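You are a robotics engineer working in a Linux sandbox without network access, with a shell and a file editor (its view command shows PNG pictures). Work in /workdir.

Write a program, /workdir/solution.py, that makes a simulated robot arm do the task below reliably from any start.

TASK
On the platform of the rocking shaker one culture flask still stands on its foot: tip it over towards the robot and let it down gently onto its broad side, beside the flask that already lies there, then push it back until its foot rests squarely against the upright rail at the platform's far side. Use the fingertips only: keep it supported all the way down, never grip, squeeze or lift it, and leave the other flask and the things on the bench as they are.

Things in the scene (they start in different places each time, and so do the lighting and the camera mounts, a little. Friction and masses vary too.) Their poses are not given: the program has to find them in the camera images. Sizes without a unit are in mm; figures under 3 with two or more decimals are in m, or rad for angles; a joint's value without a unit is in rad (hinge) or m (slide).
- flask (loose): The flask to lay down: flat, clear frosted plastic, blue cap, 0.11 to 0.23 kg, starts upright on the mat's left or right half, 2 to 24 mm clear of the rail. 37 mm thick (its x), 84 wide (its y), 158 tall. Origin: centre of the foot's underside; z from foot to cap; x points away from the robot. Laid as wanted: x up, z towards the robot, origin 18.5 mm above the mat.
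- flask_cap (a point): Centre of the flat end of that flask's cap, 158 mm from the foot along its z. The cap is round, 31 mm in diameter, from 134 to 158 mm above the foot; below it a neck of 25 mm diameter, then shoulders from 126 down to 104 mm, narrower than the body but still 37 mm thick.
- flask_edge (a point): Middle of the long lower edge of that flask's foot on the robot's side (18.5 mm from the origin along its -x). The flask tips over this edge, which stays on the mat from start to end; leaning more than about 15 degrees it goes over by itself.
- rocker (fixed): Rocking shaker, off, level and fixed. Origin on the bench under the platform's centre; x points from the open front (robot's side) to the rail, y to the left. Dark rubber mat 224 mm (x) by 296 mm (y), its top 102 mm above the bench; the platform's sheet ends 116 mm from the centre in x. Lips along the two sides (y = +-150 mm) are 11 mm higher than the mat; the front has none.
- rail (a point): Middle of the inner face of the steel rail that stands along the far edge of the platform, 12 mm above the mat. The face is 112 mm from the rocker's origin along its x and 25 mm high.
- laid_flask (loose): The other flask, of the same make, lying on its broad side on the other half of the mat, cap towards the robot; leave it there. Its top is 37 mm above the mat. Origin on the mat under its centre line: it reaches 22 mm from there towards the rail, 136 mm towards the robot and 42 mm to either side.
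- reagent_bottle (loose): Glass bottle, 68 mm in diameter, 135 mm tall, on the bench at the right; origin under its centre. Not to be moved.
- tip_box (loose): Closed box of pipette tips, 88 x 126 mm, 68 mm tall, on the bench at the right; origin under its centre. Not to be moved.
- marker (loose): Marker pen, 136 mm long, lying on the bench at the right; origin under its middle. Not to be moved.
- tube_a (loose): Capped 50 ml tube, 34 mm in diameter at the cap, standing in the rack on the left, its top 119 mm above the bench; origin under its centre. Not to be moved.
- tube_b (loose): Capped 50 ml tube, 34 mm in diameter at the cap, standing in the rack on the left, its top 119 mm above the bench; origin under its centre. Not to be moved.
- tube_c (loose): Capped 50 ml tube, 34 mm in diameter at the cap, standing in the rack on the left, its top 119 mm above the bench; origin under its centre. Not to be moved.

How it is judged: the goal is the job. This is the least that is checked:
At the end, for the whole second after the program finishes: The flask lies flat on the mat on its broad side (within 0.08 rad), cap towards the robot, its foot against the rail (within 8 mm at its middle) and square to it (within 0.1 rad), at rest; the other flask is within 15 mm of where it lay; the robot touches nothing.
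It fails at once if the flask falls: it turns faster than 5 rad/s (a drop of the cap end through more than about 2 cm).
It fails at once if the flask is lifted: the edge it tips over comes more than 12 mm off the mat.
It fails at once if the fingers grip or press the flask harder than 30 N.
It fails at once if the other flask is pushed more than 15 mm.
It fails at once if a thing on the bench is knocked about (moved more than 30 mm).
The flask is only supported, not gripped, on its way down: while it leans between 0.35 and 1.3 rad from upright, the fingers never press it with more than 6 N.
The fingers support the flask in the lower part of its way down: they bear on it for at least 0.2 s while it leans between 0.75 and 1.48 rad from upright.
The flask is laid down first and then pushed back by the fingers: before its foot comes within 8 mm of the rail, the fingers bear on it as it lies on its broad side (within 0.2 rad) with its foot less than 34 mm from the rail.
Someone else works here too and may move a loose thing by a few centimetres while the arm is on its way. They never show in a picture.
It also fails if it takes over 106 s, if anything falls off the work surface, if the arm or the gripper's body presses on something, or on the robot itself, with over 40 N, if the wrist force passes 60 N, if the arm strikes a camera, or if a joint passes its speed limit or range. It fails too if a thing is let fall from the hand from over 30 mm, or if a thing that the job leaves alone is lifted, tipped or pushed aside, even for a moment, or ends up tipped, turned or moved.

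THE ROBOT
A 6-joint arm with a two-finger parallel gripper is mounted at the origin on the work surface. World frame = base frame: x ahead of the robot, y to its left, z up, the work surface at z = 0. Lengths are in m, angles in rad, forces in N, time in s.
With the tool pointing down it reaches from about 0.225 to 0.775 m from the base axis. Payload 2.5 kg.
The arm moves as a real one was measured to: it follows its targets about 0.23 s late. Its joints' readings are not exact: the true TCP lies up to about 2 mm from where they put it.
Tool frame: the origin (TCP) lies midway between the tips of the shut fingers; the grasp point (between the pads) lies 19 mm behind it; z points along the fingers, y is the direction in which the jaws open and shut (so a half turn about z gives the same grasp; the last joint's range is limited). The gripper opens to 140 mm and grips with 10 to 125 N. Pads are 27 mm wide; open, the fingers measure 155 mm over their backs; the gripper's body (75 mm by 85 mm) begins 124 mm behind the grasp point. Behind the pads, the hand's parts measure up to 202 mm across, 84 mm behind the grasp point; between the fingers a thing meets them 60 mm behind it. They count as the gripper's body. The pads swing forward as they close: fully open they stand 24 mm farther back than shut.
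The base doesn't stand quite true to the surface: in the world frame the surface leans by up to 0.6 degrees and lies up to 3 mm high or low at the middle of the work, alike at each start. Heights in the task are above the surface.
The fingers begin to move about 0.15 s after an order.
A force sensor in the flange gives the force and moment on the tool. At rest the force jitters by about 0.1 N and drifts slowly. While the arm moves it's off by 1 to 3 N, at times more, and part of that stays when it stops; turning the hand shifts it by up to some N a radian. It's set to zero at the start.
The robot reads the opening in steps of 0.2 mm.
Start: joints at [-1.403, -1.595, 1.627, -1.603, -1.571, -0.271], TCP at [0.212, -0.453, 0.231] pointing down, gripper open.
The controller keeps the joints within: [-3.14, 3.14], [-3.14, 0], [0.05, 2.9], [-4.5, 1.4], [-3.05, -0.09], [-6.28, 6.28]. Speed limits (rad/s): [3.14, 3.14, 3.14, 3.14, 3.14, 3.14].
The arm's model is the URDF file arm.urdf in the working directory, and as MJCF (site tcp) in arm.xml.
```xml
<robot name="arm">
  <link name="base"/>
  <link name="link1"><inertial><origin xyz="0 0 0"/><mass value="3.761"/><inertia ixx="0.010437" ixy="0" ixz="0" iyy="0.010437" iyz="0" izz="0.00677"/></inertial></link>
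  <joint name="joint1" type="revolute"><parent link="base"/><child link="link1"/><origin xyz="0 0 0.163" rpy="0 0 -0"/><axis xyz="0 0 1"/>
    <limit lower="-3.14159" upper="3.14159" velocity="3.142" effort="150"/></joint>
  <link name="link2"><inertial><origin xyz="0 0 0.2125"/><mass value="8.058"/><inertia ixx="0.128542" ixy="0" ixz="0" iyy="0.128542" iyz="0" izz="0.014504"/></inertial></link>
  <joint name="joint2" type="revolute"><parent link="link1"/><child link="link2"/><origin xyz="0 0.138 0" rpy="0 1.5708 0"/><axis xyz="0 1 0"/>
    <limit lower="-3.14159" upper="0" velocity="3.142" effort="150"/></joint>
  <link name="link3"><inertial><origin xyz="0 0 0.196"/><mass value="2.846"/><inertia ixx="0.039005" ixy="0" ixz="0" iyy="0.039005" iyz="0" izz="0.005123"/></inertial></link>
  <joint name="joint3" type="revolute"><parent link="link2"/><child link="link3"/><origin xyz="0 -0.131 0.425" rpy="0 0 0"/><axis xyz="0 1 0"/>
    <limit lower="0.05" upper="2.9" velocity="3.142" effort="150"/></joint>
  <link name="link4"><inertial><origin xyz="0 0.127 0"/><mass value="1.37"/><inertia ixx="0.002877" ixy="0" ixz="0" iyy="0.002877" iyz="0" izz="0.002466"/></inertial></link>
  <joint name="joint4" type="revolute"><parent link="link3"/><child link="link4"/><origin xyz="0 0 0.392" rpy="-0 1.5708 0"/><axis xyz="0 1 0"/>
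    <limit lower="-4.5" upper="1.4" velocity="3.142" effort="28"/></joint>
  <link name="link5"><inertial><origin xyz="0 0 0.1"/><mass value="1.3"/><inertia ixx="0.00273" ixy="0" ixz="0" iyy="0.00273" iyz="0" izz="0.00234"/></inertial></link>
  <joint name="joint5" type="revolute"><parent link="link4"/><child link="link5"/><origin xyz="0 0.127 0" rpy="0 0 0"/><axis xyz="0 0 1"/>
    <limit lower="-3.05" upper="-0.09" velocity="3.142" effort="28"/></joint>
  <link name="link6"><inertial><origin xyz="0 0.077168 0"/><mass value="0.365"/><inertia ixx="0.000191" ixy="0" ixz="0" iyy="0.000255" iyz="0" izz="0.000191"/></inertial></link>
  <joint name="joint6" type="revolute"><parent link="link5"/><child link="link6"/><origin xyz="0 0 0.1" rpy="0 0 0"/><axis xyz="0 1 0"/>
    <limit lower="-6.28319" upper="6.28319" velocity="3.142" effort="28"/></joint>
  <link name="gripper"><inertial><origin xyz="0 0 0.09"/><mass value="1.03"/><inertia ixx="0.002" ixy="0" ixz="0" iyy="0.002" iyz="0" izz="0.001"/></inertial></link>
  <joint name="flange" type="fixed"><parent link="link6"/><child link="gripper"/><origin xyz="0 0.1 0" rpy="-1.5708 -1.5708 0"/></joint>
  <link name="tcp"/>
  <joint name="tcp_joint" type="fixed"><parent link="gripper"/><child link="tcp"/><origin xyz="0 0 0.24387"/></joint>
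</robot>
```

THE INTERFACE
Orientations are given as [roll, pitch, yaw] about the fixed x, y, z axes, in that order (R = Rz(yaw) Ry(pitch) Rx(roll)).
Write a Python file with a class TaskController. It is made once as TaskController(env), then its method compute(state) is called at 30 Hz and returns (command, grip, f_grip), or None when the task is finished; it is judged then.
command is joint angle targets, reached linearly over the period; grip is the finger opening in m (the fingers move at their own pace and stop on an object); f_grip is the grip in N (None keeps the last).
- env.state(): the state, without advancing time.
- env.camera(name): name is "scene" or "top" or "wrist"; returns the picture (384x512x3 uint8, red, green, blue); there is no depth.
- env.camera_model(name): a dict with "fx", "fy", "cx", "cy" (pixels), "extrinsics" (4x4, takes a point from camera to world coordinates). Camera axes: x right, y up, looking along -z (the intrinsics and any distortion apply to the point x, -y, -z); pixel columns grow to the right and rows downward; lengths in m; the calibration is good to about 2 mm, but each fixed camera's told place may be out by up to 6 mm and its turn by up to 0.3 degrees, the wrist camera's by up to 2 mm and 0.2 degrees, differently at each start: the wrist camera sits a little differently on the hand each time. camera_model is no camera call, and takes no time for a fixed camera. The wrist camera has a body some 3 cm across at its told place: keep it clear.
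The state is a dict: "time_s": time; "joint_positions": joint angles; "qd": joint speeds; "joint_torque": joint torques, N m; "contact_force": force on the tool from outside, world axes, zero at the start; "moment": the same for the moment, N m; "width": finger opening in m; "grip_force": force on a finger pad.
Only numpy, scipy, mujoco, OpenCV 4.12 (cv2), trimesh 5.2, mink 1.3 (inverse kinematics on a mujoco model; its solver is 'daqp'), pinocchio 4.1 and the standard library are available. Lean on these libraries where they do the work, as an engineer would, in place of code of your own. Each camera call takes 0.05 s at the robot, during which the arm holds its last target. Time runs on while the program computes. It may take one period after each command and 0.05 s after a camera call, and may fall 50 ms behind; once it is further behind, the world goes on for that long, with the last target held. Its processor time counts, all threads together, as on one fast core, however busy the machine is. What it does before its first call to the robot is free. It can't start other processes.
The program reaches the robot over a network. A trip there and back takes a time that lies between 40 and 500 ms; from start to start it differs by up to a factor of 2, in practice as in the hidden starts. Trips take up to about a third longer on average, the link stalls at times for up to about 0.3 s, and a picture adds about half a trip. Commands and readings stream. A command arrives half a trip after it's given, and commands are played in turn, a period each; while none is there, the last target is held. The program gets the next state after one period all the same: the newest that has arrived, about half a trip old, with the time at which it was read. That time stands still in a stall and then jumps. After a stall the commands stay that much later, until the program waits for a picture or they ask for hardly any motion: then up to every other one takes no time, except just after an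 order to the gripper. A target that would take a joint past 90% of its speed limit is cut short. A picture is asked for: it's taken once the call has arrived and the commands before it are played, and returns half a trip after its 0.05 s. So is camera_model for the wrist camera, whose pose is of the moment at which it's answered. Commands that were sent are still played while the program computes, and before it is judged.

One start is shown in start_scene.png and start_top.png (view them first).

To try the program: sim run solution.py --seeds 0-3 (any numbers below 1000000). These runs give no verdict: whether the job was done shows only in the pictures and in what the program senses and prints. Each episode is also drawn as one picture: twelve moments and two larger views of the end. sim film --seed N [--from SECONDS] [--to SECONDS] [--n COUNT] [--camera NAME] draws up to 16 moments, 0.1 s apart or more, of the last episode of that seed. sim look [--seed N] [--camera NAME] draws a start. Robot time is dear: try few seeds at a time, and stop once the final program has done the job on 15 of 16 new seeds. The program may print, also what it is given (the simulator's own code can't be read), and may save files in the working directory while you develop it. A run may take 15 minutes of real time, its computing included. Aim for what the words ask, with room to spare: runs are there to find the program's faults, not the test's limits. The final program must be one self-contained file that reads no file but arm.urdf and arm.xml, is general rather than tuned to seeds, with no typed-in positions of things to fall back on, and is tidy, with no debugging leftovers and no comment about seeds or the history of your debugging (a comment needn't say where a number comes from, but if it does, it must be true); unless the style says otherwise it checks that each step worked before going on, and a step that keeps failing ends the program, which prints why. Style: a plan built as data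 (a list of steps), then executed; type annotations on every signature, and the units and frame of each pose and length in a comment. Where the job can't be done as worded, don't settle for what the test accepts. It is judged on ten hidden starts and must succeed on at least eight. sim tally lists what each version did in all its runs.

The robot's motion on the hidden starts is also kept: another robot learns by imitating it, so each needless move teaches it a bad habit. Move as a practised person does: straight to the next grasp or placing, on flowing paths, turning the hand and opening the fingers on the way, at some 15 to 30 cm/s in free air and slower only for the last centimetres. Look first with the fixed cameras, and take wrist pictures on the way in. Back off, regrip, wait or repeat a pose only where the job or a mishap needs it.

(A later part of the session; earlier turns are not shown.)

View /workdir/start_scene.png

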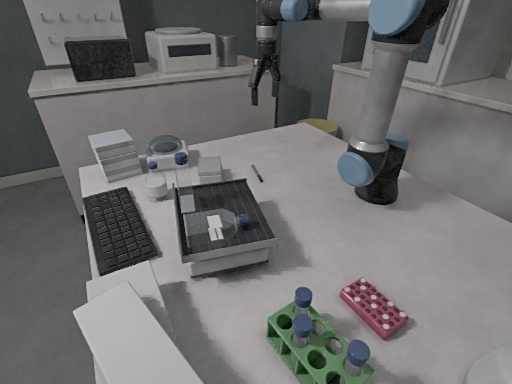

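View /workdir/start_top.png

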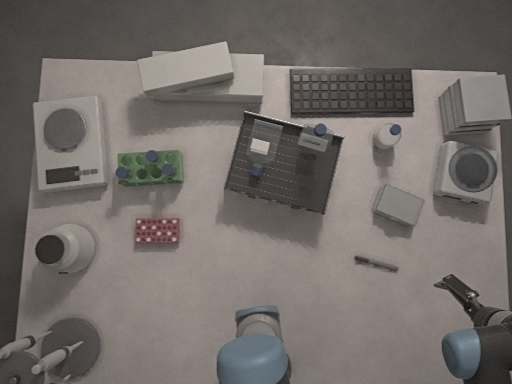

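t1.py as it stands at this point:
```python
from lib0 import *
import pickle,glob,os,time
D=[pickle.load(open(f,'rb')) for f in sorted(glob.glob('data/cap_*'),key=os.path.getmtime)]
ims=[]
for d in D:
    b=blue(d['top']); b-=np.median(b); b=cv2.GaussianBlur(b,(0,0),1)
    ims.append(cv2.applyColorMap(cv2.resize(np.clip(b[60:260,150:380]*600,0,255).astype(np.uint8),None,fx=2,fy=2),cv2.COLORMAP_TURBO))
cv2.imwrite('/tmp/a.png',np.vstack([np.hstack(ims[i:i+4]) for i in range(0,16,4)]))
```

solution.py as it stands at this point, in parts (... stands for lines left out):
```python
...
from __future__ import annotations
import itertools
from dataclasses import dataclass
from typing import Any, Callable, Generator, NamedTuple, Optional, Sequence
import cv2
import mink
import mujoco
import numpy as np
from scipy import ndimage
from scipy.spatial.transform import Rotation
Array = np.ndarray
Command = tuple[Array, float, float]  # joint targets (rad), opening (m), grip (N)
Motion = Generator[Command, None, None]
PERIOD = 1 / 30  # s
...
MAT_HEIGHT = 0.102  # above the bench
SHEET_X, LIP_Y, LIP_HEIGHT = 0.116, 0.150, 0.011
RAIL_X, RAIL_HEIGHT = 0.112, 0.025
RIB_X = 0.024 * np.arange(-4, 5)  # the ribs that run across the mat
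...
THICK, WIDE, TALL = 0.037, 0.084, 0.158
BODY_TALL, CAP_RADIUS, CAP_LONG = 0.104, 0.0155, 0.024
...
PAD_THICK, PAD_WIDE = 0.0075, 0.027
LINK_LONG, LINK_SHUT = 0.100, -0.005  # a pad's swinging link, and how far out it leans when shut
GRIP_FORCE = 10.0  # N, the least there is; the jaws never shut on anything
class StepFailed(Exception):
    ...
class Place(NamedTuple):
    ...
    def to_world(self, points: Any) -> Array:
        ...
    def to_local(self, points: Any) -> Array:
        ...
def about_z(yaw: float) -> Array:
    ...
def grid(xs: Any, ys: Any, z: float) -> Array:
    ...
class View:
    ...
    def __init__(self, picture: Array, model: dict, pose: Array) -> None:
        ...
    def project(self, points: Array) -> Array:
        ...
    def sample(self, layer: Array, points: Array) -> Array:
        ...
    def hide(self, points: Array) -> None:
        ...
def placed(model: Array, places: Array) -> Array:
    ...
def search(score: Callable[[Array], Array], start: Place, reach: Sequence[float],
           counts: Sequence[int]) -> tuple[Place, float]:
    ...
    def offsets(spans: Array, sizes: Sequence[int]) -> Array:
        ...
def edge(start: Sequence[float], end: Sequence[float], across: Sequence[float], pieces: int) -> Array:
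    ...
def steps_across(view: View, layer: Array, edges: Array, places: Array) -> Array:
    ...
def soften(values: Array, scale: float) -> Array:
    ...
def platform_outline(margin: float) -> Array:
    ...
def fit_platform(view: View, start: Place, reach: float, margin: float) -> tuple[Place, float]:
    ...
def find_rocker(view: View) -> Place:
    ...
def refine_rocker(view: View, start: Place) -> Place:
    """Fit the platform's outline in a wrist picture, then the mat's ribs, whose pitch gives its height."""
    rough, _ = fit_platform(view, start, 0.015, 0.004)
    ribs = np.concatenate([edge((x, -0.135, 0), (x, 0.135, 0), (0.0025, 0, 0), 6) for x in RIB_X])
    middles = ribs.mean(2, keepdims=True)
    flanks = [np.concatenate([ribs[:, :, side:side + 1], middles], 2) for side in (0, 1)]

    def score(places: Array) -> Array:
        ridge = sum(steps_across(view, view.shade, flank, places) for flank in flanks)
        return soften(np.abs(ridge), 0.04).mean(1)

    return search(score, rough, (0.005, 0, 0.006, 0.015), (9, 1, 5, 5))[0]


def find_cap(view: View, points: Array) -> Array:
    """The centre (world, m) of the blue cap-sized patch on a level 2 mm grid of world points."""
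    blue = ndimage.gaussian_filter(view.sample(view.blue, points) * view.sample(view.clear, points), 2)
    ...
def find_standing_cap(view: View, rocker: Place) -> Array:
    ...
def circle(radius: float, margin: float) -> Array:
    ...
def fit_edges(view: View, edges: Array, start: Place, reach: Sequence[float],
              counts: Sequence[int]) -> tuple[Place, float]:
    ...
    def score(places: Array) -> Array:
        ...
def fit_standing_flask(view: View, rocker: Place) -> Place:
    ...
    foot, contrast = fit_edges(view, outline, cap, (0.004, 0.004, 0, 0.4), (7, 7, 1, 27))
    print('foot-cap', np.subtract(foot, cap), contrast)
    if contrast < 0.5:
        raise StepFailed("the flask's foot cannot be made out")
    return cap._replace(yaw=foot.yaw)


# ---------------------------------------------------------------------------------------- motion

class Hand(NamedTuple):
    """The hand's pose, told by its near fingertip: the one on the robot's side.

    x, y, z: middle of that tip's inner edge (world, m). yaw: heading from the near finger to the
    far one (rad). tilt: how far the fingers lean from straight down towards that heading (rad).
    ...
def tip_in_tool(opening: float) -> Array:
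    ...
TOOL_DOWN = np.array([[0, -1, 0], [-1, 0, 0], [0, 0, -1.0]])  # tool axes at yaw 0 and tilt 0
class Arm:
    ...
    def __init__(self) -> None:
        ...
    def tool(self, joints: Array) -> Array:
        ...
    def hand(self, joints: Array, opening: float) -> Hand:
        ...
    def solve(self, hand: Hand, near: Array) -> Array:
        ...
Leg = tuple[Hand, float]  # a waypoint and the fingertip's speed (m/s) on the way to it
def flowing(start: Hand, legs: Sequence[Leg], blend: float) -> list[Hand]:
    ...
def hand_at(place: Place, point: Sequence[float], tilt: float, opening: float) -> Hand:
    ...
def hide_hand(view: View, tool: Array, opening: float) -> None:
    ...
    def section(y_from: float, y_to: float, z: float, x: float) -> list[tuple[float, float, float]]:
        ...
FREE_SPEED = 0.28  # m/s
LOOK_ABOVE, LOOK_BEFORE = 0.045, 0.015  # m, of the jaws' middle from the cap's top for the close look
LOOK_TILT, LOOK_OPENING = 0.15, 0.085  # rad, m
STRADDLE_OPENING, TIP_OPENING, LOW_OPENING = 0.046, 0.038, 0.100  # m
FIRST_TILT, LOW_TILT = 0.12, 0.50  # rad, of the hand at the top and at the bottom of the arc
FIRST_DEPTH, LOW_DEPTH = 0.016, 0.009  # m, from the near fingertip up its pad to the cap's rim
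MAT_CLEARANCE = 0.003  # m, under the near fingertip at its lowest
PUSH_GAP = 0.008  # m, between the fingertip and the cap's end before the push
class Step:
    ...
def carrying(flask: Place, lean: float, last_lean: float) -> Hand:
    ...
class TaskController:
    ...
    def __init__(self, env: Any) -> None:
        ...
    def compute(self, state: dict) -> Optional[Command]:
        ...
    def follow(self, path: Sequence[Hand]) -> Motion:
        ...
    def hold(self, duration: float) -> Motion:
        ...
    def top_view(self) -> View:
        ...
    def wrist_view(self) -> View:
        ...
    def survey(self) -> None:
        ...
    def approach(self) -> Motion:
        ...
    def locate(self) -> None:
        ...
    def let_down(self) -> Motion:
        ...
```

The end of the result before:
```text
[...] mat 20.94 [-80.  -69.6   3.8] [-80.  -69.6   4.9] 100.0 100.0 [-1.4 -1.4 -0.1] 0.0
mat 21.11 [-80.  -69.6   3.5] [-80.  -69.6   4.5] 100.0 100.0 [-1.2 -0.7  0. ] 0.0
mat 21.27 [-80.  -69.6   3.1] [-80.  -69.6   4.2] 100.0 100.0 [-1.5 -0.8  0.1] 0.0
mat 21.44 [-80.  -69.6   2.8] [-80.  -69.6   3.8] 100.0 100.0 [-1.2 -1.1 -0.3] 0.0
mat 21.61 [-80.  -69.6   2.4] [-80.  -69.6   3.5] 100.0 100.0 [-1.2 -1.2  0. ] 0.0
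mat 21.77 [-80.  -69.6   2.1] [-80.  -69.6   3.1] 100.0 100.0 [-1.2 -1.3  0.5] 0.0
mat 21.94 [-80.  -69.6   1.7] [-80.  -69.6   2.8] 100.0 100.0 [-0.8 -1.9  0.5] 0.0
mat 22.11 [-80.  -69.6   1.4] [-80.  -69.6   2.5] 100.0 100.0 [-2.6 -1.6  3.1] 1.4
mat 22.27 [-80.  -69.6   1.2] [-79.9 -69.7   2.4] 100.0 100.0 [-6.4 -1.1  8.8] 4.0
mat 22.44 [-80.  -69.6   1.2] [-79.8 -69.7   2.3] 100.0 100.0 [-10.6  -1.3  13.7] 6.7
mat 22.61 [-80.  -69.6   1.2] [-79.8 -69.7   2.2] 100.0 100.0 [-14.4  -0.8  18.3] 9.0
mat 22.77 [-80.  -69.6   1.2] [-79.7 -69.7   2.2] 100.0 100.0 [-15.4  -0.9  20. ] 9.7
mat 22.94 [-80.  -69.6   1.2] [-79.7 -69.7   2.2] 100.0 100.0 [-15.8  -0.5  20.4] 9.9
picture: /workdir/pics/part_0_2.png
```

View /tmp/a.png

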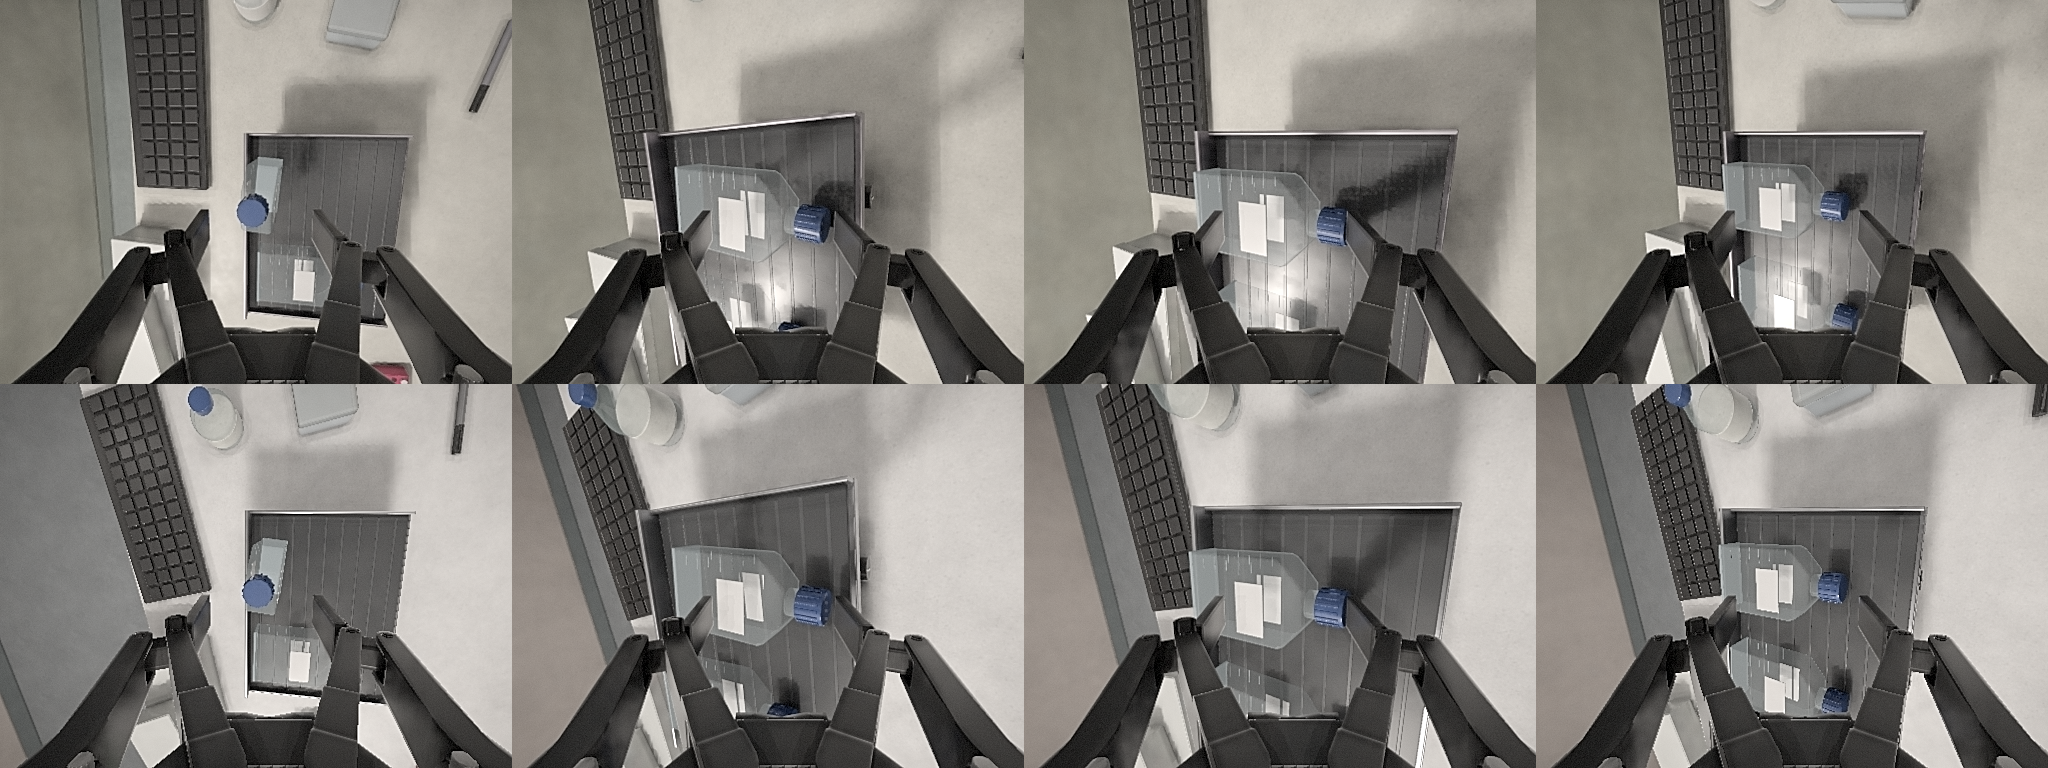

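```bash
cd /workdir; sed -i 's/(0.005, 0, 0.006, 0.015), (9, 1, 5, 5)/(0.005, 0, 0, 0.015), (9, 1, 1, 5)/' solution.py
python - <<'E'
s=open('exp1.txt').read()
a=s.index('    def creep')
s=s[:a]+'''    def creep(s,d,n):
        yield from s.hold(.5); f0=s.state['grip_force']
        for _ in range(n):
            if s.state['grip_force']-f0>.8: break
            yield from s.follow([Hand(*(np.array(s.hand)+np.r_[d,0,0,0]))])
        yield from s.follow([Hand(*(np.array(s.hand)-np.r_[d,0,0,0]*40))]*8)
    def run(s):
        s.wrist_view()
        s.survey(); top=s.flask; s.tag='app'
        yield from s.approach(); s.locate(); print(np.round(np.subtract(s.flask,top),4),np.round(s.rocker.to_local(s.flask[:3]),4)); s.tag='down'
        yield from s.let_down(); s.wrist_view(); s.tag='push'
        y=s.rocker.to_local(s.flask[:3])[1]
        yield from s.follow(flowing(s.hand,[(hand_at(s.laid,(0,0,THICK/2),LOW_TILT,LOW_OPENING),.04),(hand_at(s.rocker,(RAIL_X-TALL-.005,y,THICK/2),LOW_TILT,LOW_OPENING),.05)],.3))
        s.tag='rail'
        yield from s.creep(about_z(s.rocker.yaw)@[.00005,0,0],200); s.tag='back'
        yield from s.follow(flowing(s.hand,[(hand_at(s.rocker,(-.09,y,.0065),LOW_TILT,LOW_OPENING),.06)],.3)); s.tag='mat'
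        yield from s.creep([0,0,-.00005],170); s.tag='up'
        yield from s.follow(flowing(s.hand,[(hand_at(s.rocker,(-.07,y,.09),.4,LOW_OPENING),.15)],.3))
        yield from s.hold(.2); s.wrist_view(); s.top_view()
'''
s=s.replace('s.env.pics[0][2]','s.env.pics[1][2]').replace('data/exp_','data/ex2_')
open('exp1.txt','w').write(s)
E
cat solution.py exp1.txt > exp.py; sim run exp.py --seeds 6-13 | grep -v drawn
cat > t6.py <<'E'
from solution import *
import pickle,glob,os
np.set_printoptions(precision=1,suppress=True,linewidth=200)
A=Arm(); rows=[]
for f in sorted(glob.glob('data/ex2_*'),key=os.path.getmtime):
    L=pickle.load(open(f,'rb')); r=Place(*L['rocker']); out={}
    for T in('rail','mat'):
        S=[st for tag,st,h in L['log'] if tag==T]; g0=S[15]['grip_force']; out[T]=None
        for st in S[15:]:
            if st['grip_force']>g0+.4: out[T]=np.array(A.hand(st['joint_positions'],st['width'])[:3]); break
    g=[st['grip_force'] for tag,st,h in L['log'] if tag=='down']
    print(f,'rail',r.to_local(out['rail'])*1e3,'mat',None if out['mat'] is None else out['mat']*1e3,'maxg',round(max(g),2),[round(max(st['grip_force'] for tag,st,h in L['log'] if tag==T),1) for T in ('push','rail','mat')])
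    print('   ',''.join('%x'%min(15,round(x*20)) for x in g))
    rows.append([p[1][70:330,130:430,::-1] for p in L['pics'] if p[0]=='wrist'])
for k in (1,2,3):
    cv2.imwrite(f'/tmp/a{k}.png',cv2.resize(np.vstack([np.hstack([r[k] for r in rows[i:i+4]]) for i in (0,4)]),None,fx=1.6,fy=1.6,interpolation=cv2.INTER_CUBIC))
E
python t6.py
```

View /tmp/a1.png

View /tmp/a2.png

View /tmp/a3.png

```text
seed 6: ran (25.61 s, 0.24 s of it while the program computed)
  peaks (forces smoothed over 0.04 s; joint_speed as a share of its limit): {'wrist_N': 9.91, 'joint_speed': 0.24}
  printed:
    foot-cap [ 0.00058333  0.00041667  0.         -0.03269231] 2.029681444168091
    [ 0.0022  0.0007  0.     -0.038 ] [0.0862 0.0684 0.    ]
seed 7: ran (22.86 s, 0.11 s of it while the program computed)
  peaks (forces smoothed over 0.04 s; joint_speed as a share of its limit): {'wrist_N': 9.35, 'joint_speed': 0.25}
  printed:
    foot-cap [0.001      0.00058333 0.         0.08653846] 1.9301193952560425
    [0.0036 0.0005 0.     0.0778] [ 0.0827 -0.0722  0.    ]
seed 8: ran (24.28 s, 0.24 s of it while the program computed)
  peaks (forces smoothed over 0.04 s; joint_speed as a share of its limit): {'wrist_N': 10.41, 'joint_speed': 0.23}
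  printed:
    foot-cap [-0.00066667  0.          0.         -0.02307692] 1.891323208808899
    [ 0.0016  0.0034  0.     -0.0287] [0.0848 0.066  0.    ]
seed 9: ran (25.67 s, 0.17 s of it while the program computed)
  peaks (forces smoothed over 0.04 s; joint_speed as a share of its limit): {'wrist_N': 11.46, 'joint_speed': 0.22}
  printed:
    foot-cap [-0.0005     -0.00083333  0.          0.10769231] 1.7442189455032349
    [-0.0053 -0.0011  0.      0.1141] [0.0823 0.0733 0.    ]
seed 10: ran (23.3 s, 0.2 s of it while the program computed)
  peaks (forces smoothed over 0.04 s; joint_speed as a share of its limit): {'wrist_N': 9.94, 'joint_speed': 0.25}
  printed:
    foot-cap [0.         0.00075    0.         0.09038462] 1.9710489511489868
    [0.0039 0.001  0.     0.0926] [ 0.0808 -0.066   0.    ]
seed 11: ran (25.13 s, 0.22 s of it while the program computed)
  peaks (forces smoothed over 0.04 s; joint_speed as a share of its limit): {'wrist_N': 7.44, 'joint_speed': 0.27}
  printed:
    foot-cap [-0.00041667  0.00025     0.         -0.08076923] 1.914103627204895
    [ 0.0081  0.0011  0.     -0.0887] [0.073  0.0747 0.    ]
seed 12: ran (23.17 s, 0.23 s of it while the program computed)
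  peaks (forces smoothed over 0.04 s; joint_speed as a share of its limit): {'wrist_N': 8.4, 'joint_speed': 0.26}
  printed:
    foot-cap [ 0.00083333 -0.00075     0.         -0.08269231] 1.867435336112976
    [ 0.0005 -0.0029  0.     -0.0835] [ 0.0837 -0.0663  0.    ]
seed 13: ran (24.52 s, 0.24 s of it while the program computed)
  peaks (forces smoothed over 0.04 s; joint_speed as a share of its limit): {'wrist_N': 8.84, 'joint_speed': 0.24}
  printed:
    foot-cap [-0.001      -0.00083333  0.         -0.11730769] 1.801949143409729
    [-0.0038 -0.0018  0.     -0.1245] [ 0.0859 -0.0651  0.    ]
8 run
data/ex2_3627848.pkl rail [-48.4 -72.2  18.5] mat [500.5  -8.1 104.5] maxg 0.5 [1.4, 3.9, 3.1]
    0000000000000000000000000000000000000000000000a2112222222211111111100000000800000000000000111122223333444455557666666666666666666667777777777777300000000000000
data/ex2_3979989.pkl rail [-47.   66.   18.5] mat [484.1 113.5 104.5] maxg 0.41 [1.2, 4.4, 3.3]
    000000000000000000000000000000000000000000000002122222222211111111100000000101200000614566365666666666666666668776666666666666666666666666666666660000000000000
data/ex2_4031541.pkl rail [-46.   68.4  18.5] mat [506.8  57.7 104.5] maxg 0.49 [0.7, 3.6, 3.3]
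    000000000000000000000000000000000000000000000000111222222221111111110000000000120006700246666666657776777777777a77777777878777777887888777777788000000000000000
data/ex2_3764553.pkl rail [-46.5  73.3  18.5] mat [509.6  36.9 104.4] maxg 0.39 [0.9, 4.0, 3.4]
    0000000000000000000000000000000000000000000000042222222221111111111000000000002403457653333333344444465555666668766666666666666666666666666666666100000000000
data/ex2_4029232.pkl rail [-48.6 -66.   18.5] mat [516.2 -82.  104.6] maxg 0.56 [0.9, 3.8, 3.4]
    00000000000000000000000000000000000000000000000001433222222211111111100000000003112333222201314155536778449559555ba99969979997a8a976677777777777777777000000000
data/ex2_3856209.pkl rail [-48.3 -66.3  18.5] mat [480.9   4.3 104.5] maxg 0.4 [0.7, 3.4, 3.3]
    00000000000000000000000000000000000000000000002322222111111111111000000000002101122211122233334444555566666666866666666666666666555555555555555000000000000000
data/ex2_4003860.pkl rail [-46.5 -65.1  18.5] mat [511.8  -8.4 104.5] maxg 0.34 [0.9, 3.6, 3.2]
    0000000000000000000000000000000000000000000002332222221111111111000000000001111220211122233334124555666664774576667755766666656555555555555555000000000000000
data/ex2_3730797.pkl rail [-45.5  74.7  18.5] mat [502.4  97.5 104.6] maxg 0.45 [1.0, 3.4, 3.1]
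    0000000000000000000000000000000000000000000000932222111111111111100000000001100000000000020011111122222233333343444446444444444444444455555555200000000000000000
```

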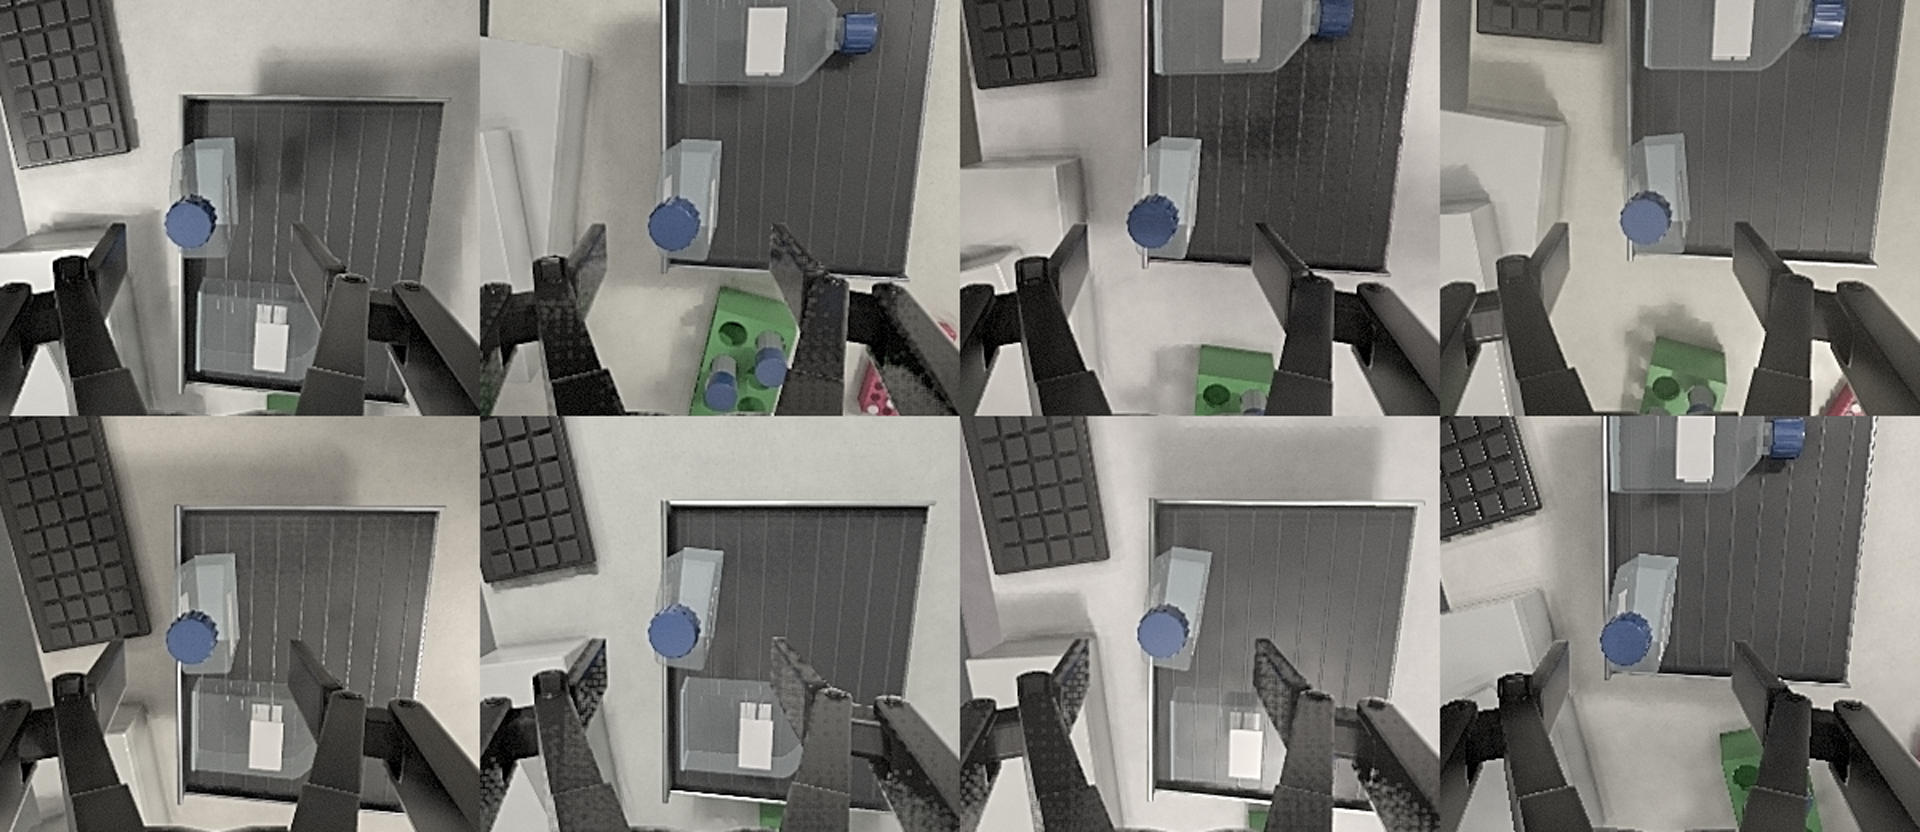

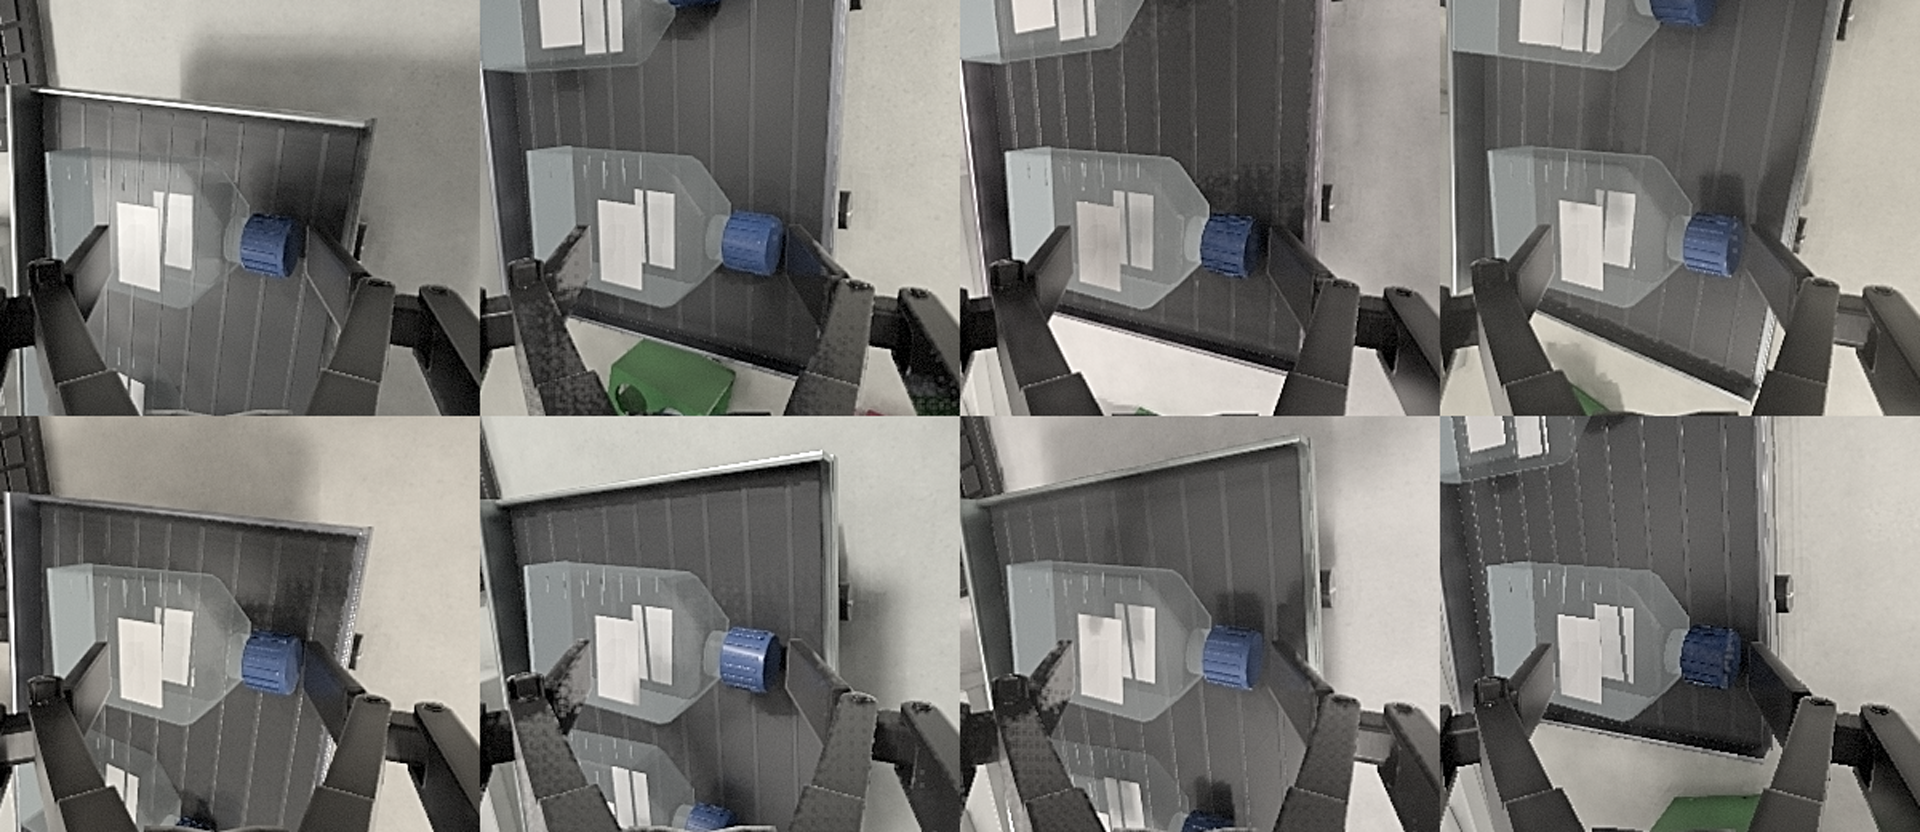

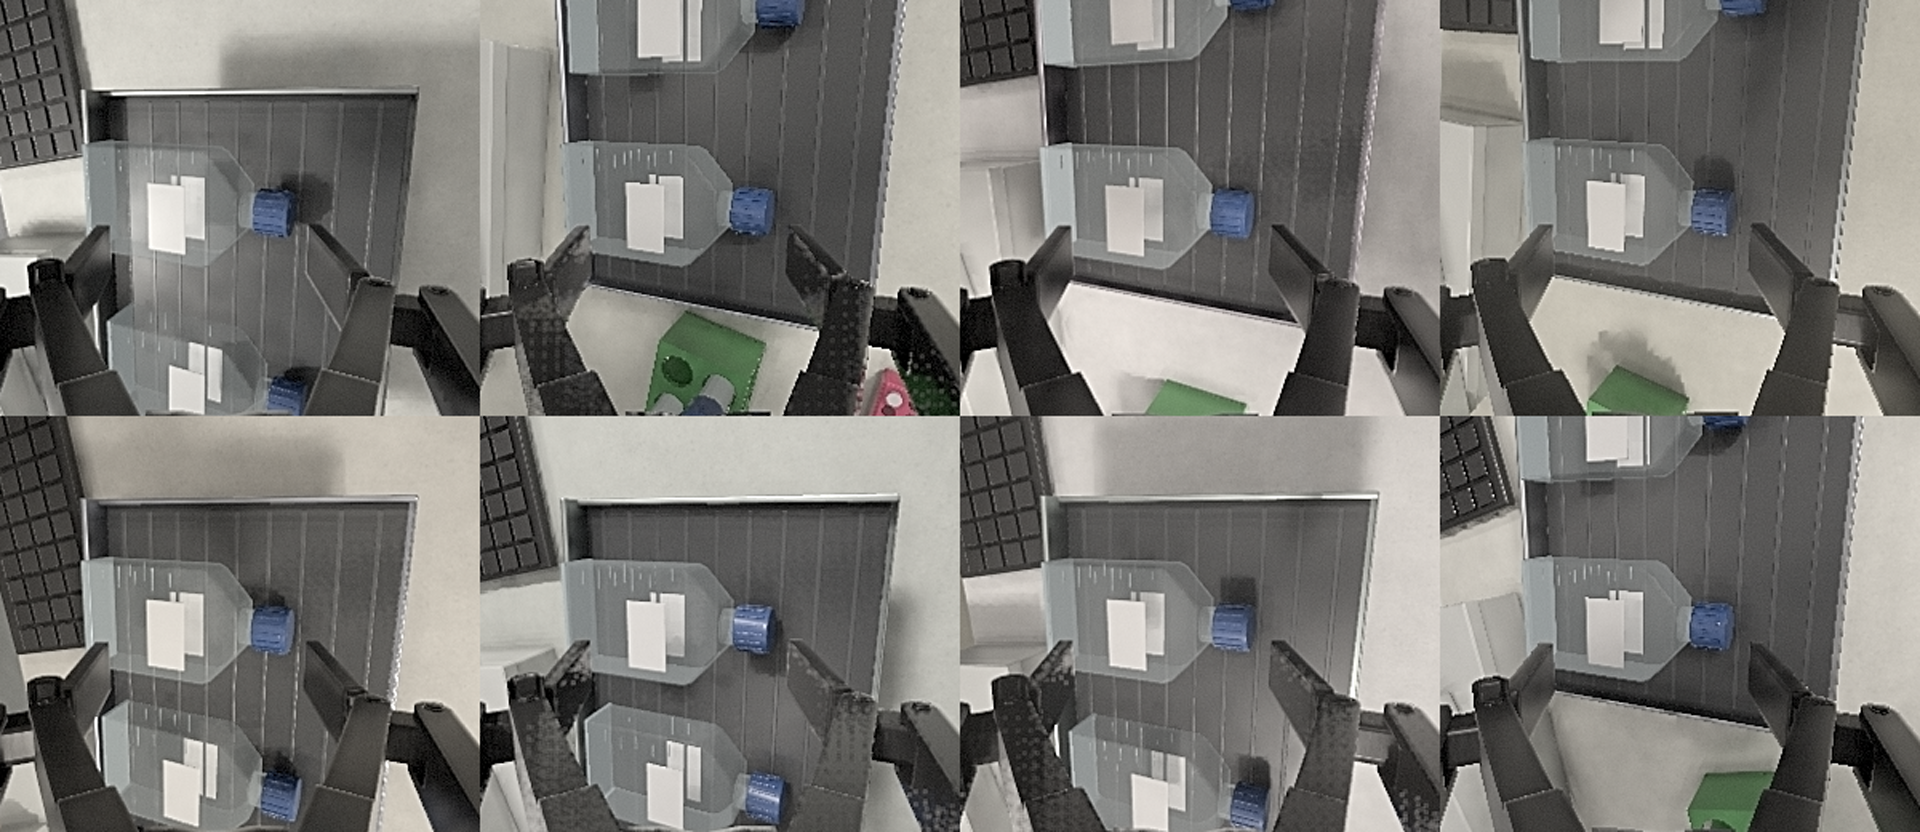

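```bash
cd /workdir; python - <<'E'
s=open('solution.py').read()
a=s.index('# ---------------------------------------------------------------------------------------- motion')
s=s[:a]+'''def fit_laid_flask(view: View, expected: Place) -> Place:
    """The laid flask near where it is expected: found by its cap, then fitted by its outline."""
    span = np.arange(-0.044, 0.045, 0.002)
    middle = find_cap(view, expected.to_world(grid(span + CAP_LONG / 2, span, THICK / 2)))
    x, y, _ = middle - about_z(expected.yaw) @ (CAP_LONG / 2, 0, 0)
    b, shoulder, margin = WIDE / 2, TALL - BODY_TALL, 0.0012
    outline = np.concatenate(
        [edge((shoulder, side, z), (TALL, side, z), (0, margin, 0), 5) for side, z in ((-b, 0), (b, THICK))]
        + [edge((TALL, -b, z), (TALL, b, z), (1.5 * margin, 0, 0), 4) for z in (0, THICK)]
        + [circle(CAP_RADIUS, margin)[..., ::-1] + (0, 0, THICK / 2)])
    laid, contrast = fit_edges(view, outline, expected._replace(x=x, y=y), (0.004, 0.004, 0, 0.2), (5, 5, 1, 27))
    print('laid', contrast, np.subtract(laid[:2],(x,y)))
    if contrast < 0.5:
        raise StepFailed("no flask lies behind the cap")
    return laid


'''+s[a:]
open('solution.py','w').write(s)
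E
cat > t7.py <<'E'
from solution import *
import pickle,glob,os
np.set_printoptions(precision=4,suppress=True,linewidth=200)
A=Arm(); diffs=[]; ims=[]
def wv(L,p):
    T=A.tool(p[3]['joint_positions']); v=View(p[1],L['wm'],T@L['mount']); hide_hand(v,T,p[3]['width']); return v
for f in sorted(glob.glob('data/ex2_*'),key=os.path.getmtime):
    L=pickle.load(open(f,'rb')); r=Place(*L['rocker'])._replace(z=.1009); fl=Place(*L['flask'])._replace(z=.1009)
    W=[p for p in L['pics'] if p[0]=='wrist']; Tp=[p for p in L['pics'] if p[0]=='top']
    e=Place(*fl.to_world((-THICK/2-TALL,0,0)),fl.yaw); l=fit_laid_flask(wv(L,W[2]),e); print('   pre',e.to_local(l[:3]),round(l.yaw-e.yaw,3))
    e=Place(*r.to_world((RAIL_X-TALL,r.to_local(fl[:3])[1],0)),r.yaw); l=fit_laid_flask(wv(L,W[3]),e); print('   end',e.to_local(l[:3]),round(l.yaw-e.yaw,3),'was',round(fl.yaw-r.yaw,3))
    g=W[0][1].mean(2); ims.append(cv2.resize(np.hstack([W[0][1][205:235,150:180],W[0][1][205:235,340:370]]),None,fx=8,fy=8,interpolation=cv2.INTER_CUBIC))
    def ed(prof):
        d=np.abs(np.diff(prof)); i=d.argmax(); w=d[i-1:i+2]; return i+.5+(w[2]-w[0])/w.sum()
    u=(ed(g[220:228,160:178].mean(0))+160,ed(g[220:228,342:360].mean(0))+342); print('   tips',np.array(u),np.mean(u),u[1]-u[0])
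    diffs.append(cv2.absdiff(Tp[0][1],Tp[1][1]))
cv2.imwrite('/tmp/a.png',np.vstack([np.hstack(diffs[i:i+4]) for i in (0,4)])*2)
E
python t7.py
```

View /tmp/a.png

```text
laid 1.3315880298614502 [-0.0011 -0.001 ]
   pre [0.0007 0.001  0.    ] -0.003
laid 1.1928775310516357 [-0.0002  0.    ]
   end [-0.0007  0.0011  0.    ] -0.012 was 0.087
   tips [168.5395 352.233 ] 260.38625396173074 183.69349124216214
laid 1.6668503284454346 [-0.0014  0.    ]
   pre [-0.0004  0.0004  0.    ] -0.01
laid 1.3927453756332397 [-0.0005 -0.001 ]
   end [ 0.0007 -0.0004  0.    ] 0.007 was -0.023
   tips [169.32   351.8813] 260.60066670396543 182.56135071645537
laid 1.7053197622299194 [-0.0015 -0.0008]
   pre [0.0005 0.0007 0.    ] -0.003
laid 1.5297430753707886 [-0.001  -0.0004]
   end [0.0002 0.0018 0.    ] 0.003 was -0.033
   tips [169.3464 353.6631] 261.504775869292 184.3166945957269
laid 1.4254144430160522 [-0.0014 -0.0019]
   pre [-0.001  -0.0003  0.    ] -0.006
laid 1.2737351655960083 [-0.0008 -0.0008]
   end [0.0001 0.0005 0.    ] -0.019 was 0.108
   tips [170.472  353.5213] 261.99662802657446 183.04925944729396
laid 1.605735421180725 [-0.0016 -0.0001]
   pre [-0.0001  0.002   0.    ] -0.014
laid 1.656705379486084 [-0.001   0.0004]
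   end [0.0006 0.0022 0.    ] -0.013 was 0.09
   tips [167.3098 350.15  ] 258.7299093216575 182.84027602377236
laid 1.9113621711730957 [-0.0007 -0.0001]
   pre [0.0008 0.0007 0.    ] -0.013
laid 1.529001235961914 [-0.0013 -0.0004]
   end [-0.0018  0.0015  0.    ] 0.004 was -0.083
   tips [168.5176 352.5813] 260.5494374658832 184.0637564067444
laid 1.5304948091506958 [-0.0018 -0.001 ]
   pre [-0.0007 -0.0022  0.    ] 0.002
laid 1.3056038618087769 [-0.0012 -0.0009]
   end [-0.0005 -0.0012  0.    ] 0.021 was -0.117
   tips [170.6072 354.3861] 262.4966740959877 183.778908536803
laid 1.5510022640228271 [-0.0019  0.0004]
   pre [ 0.0005 -0.0012  0.    ] -0.001
laid 1.3951823711395264 [-0.001   0.0001]
   end [ 0.0008 -0.0008  0.    ] 0.008 was -0.081
   tips [170.6035 352.9695] 261.78653353357106 182.36599110460307
```

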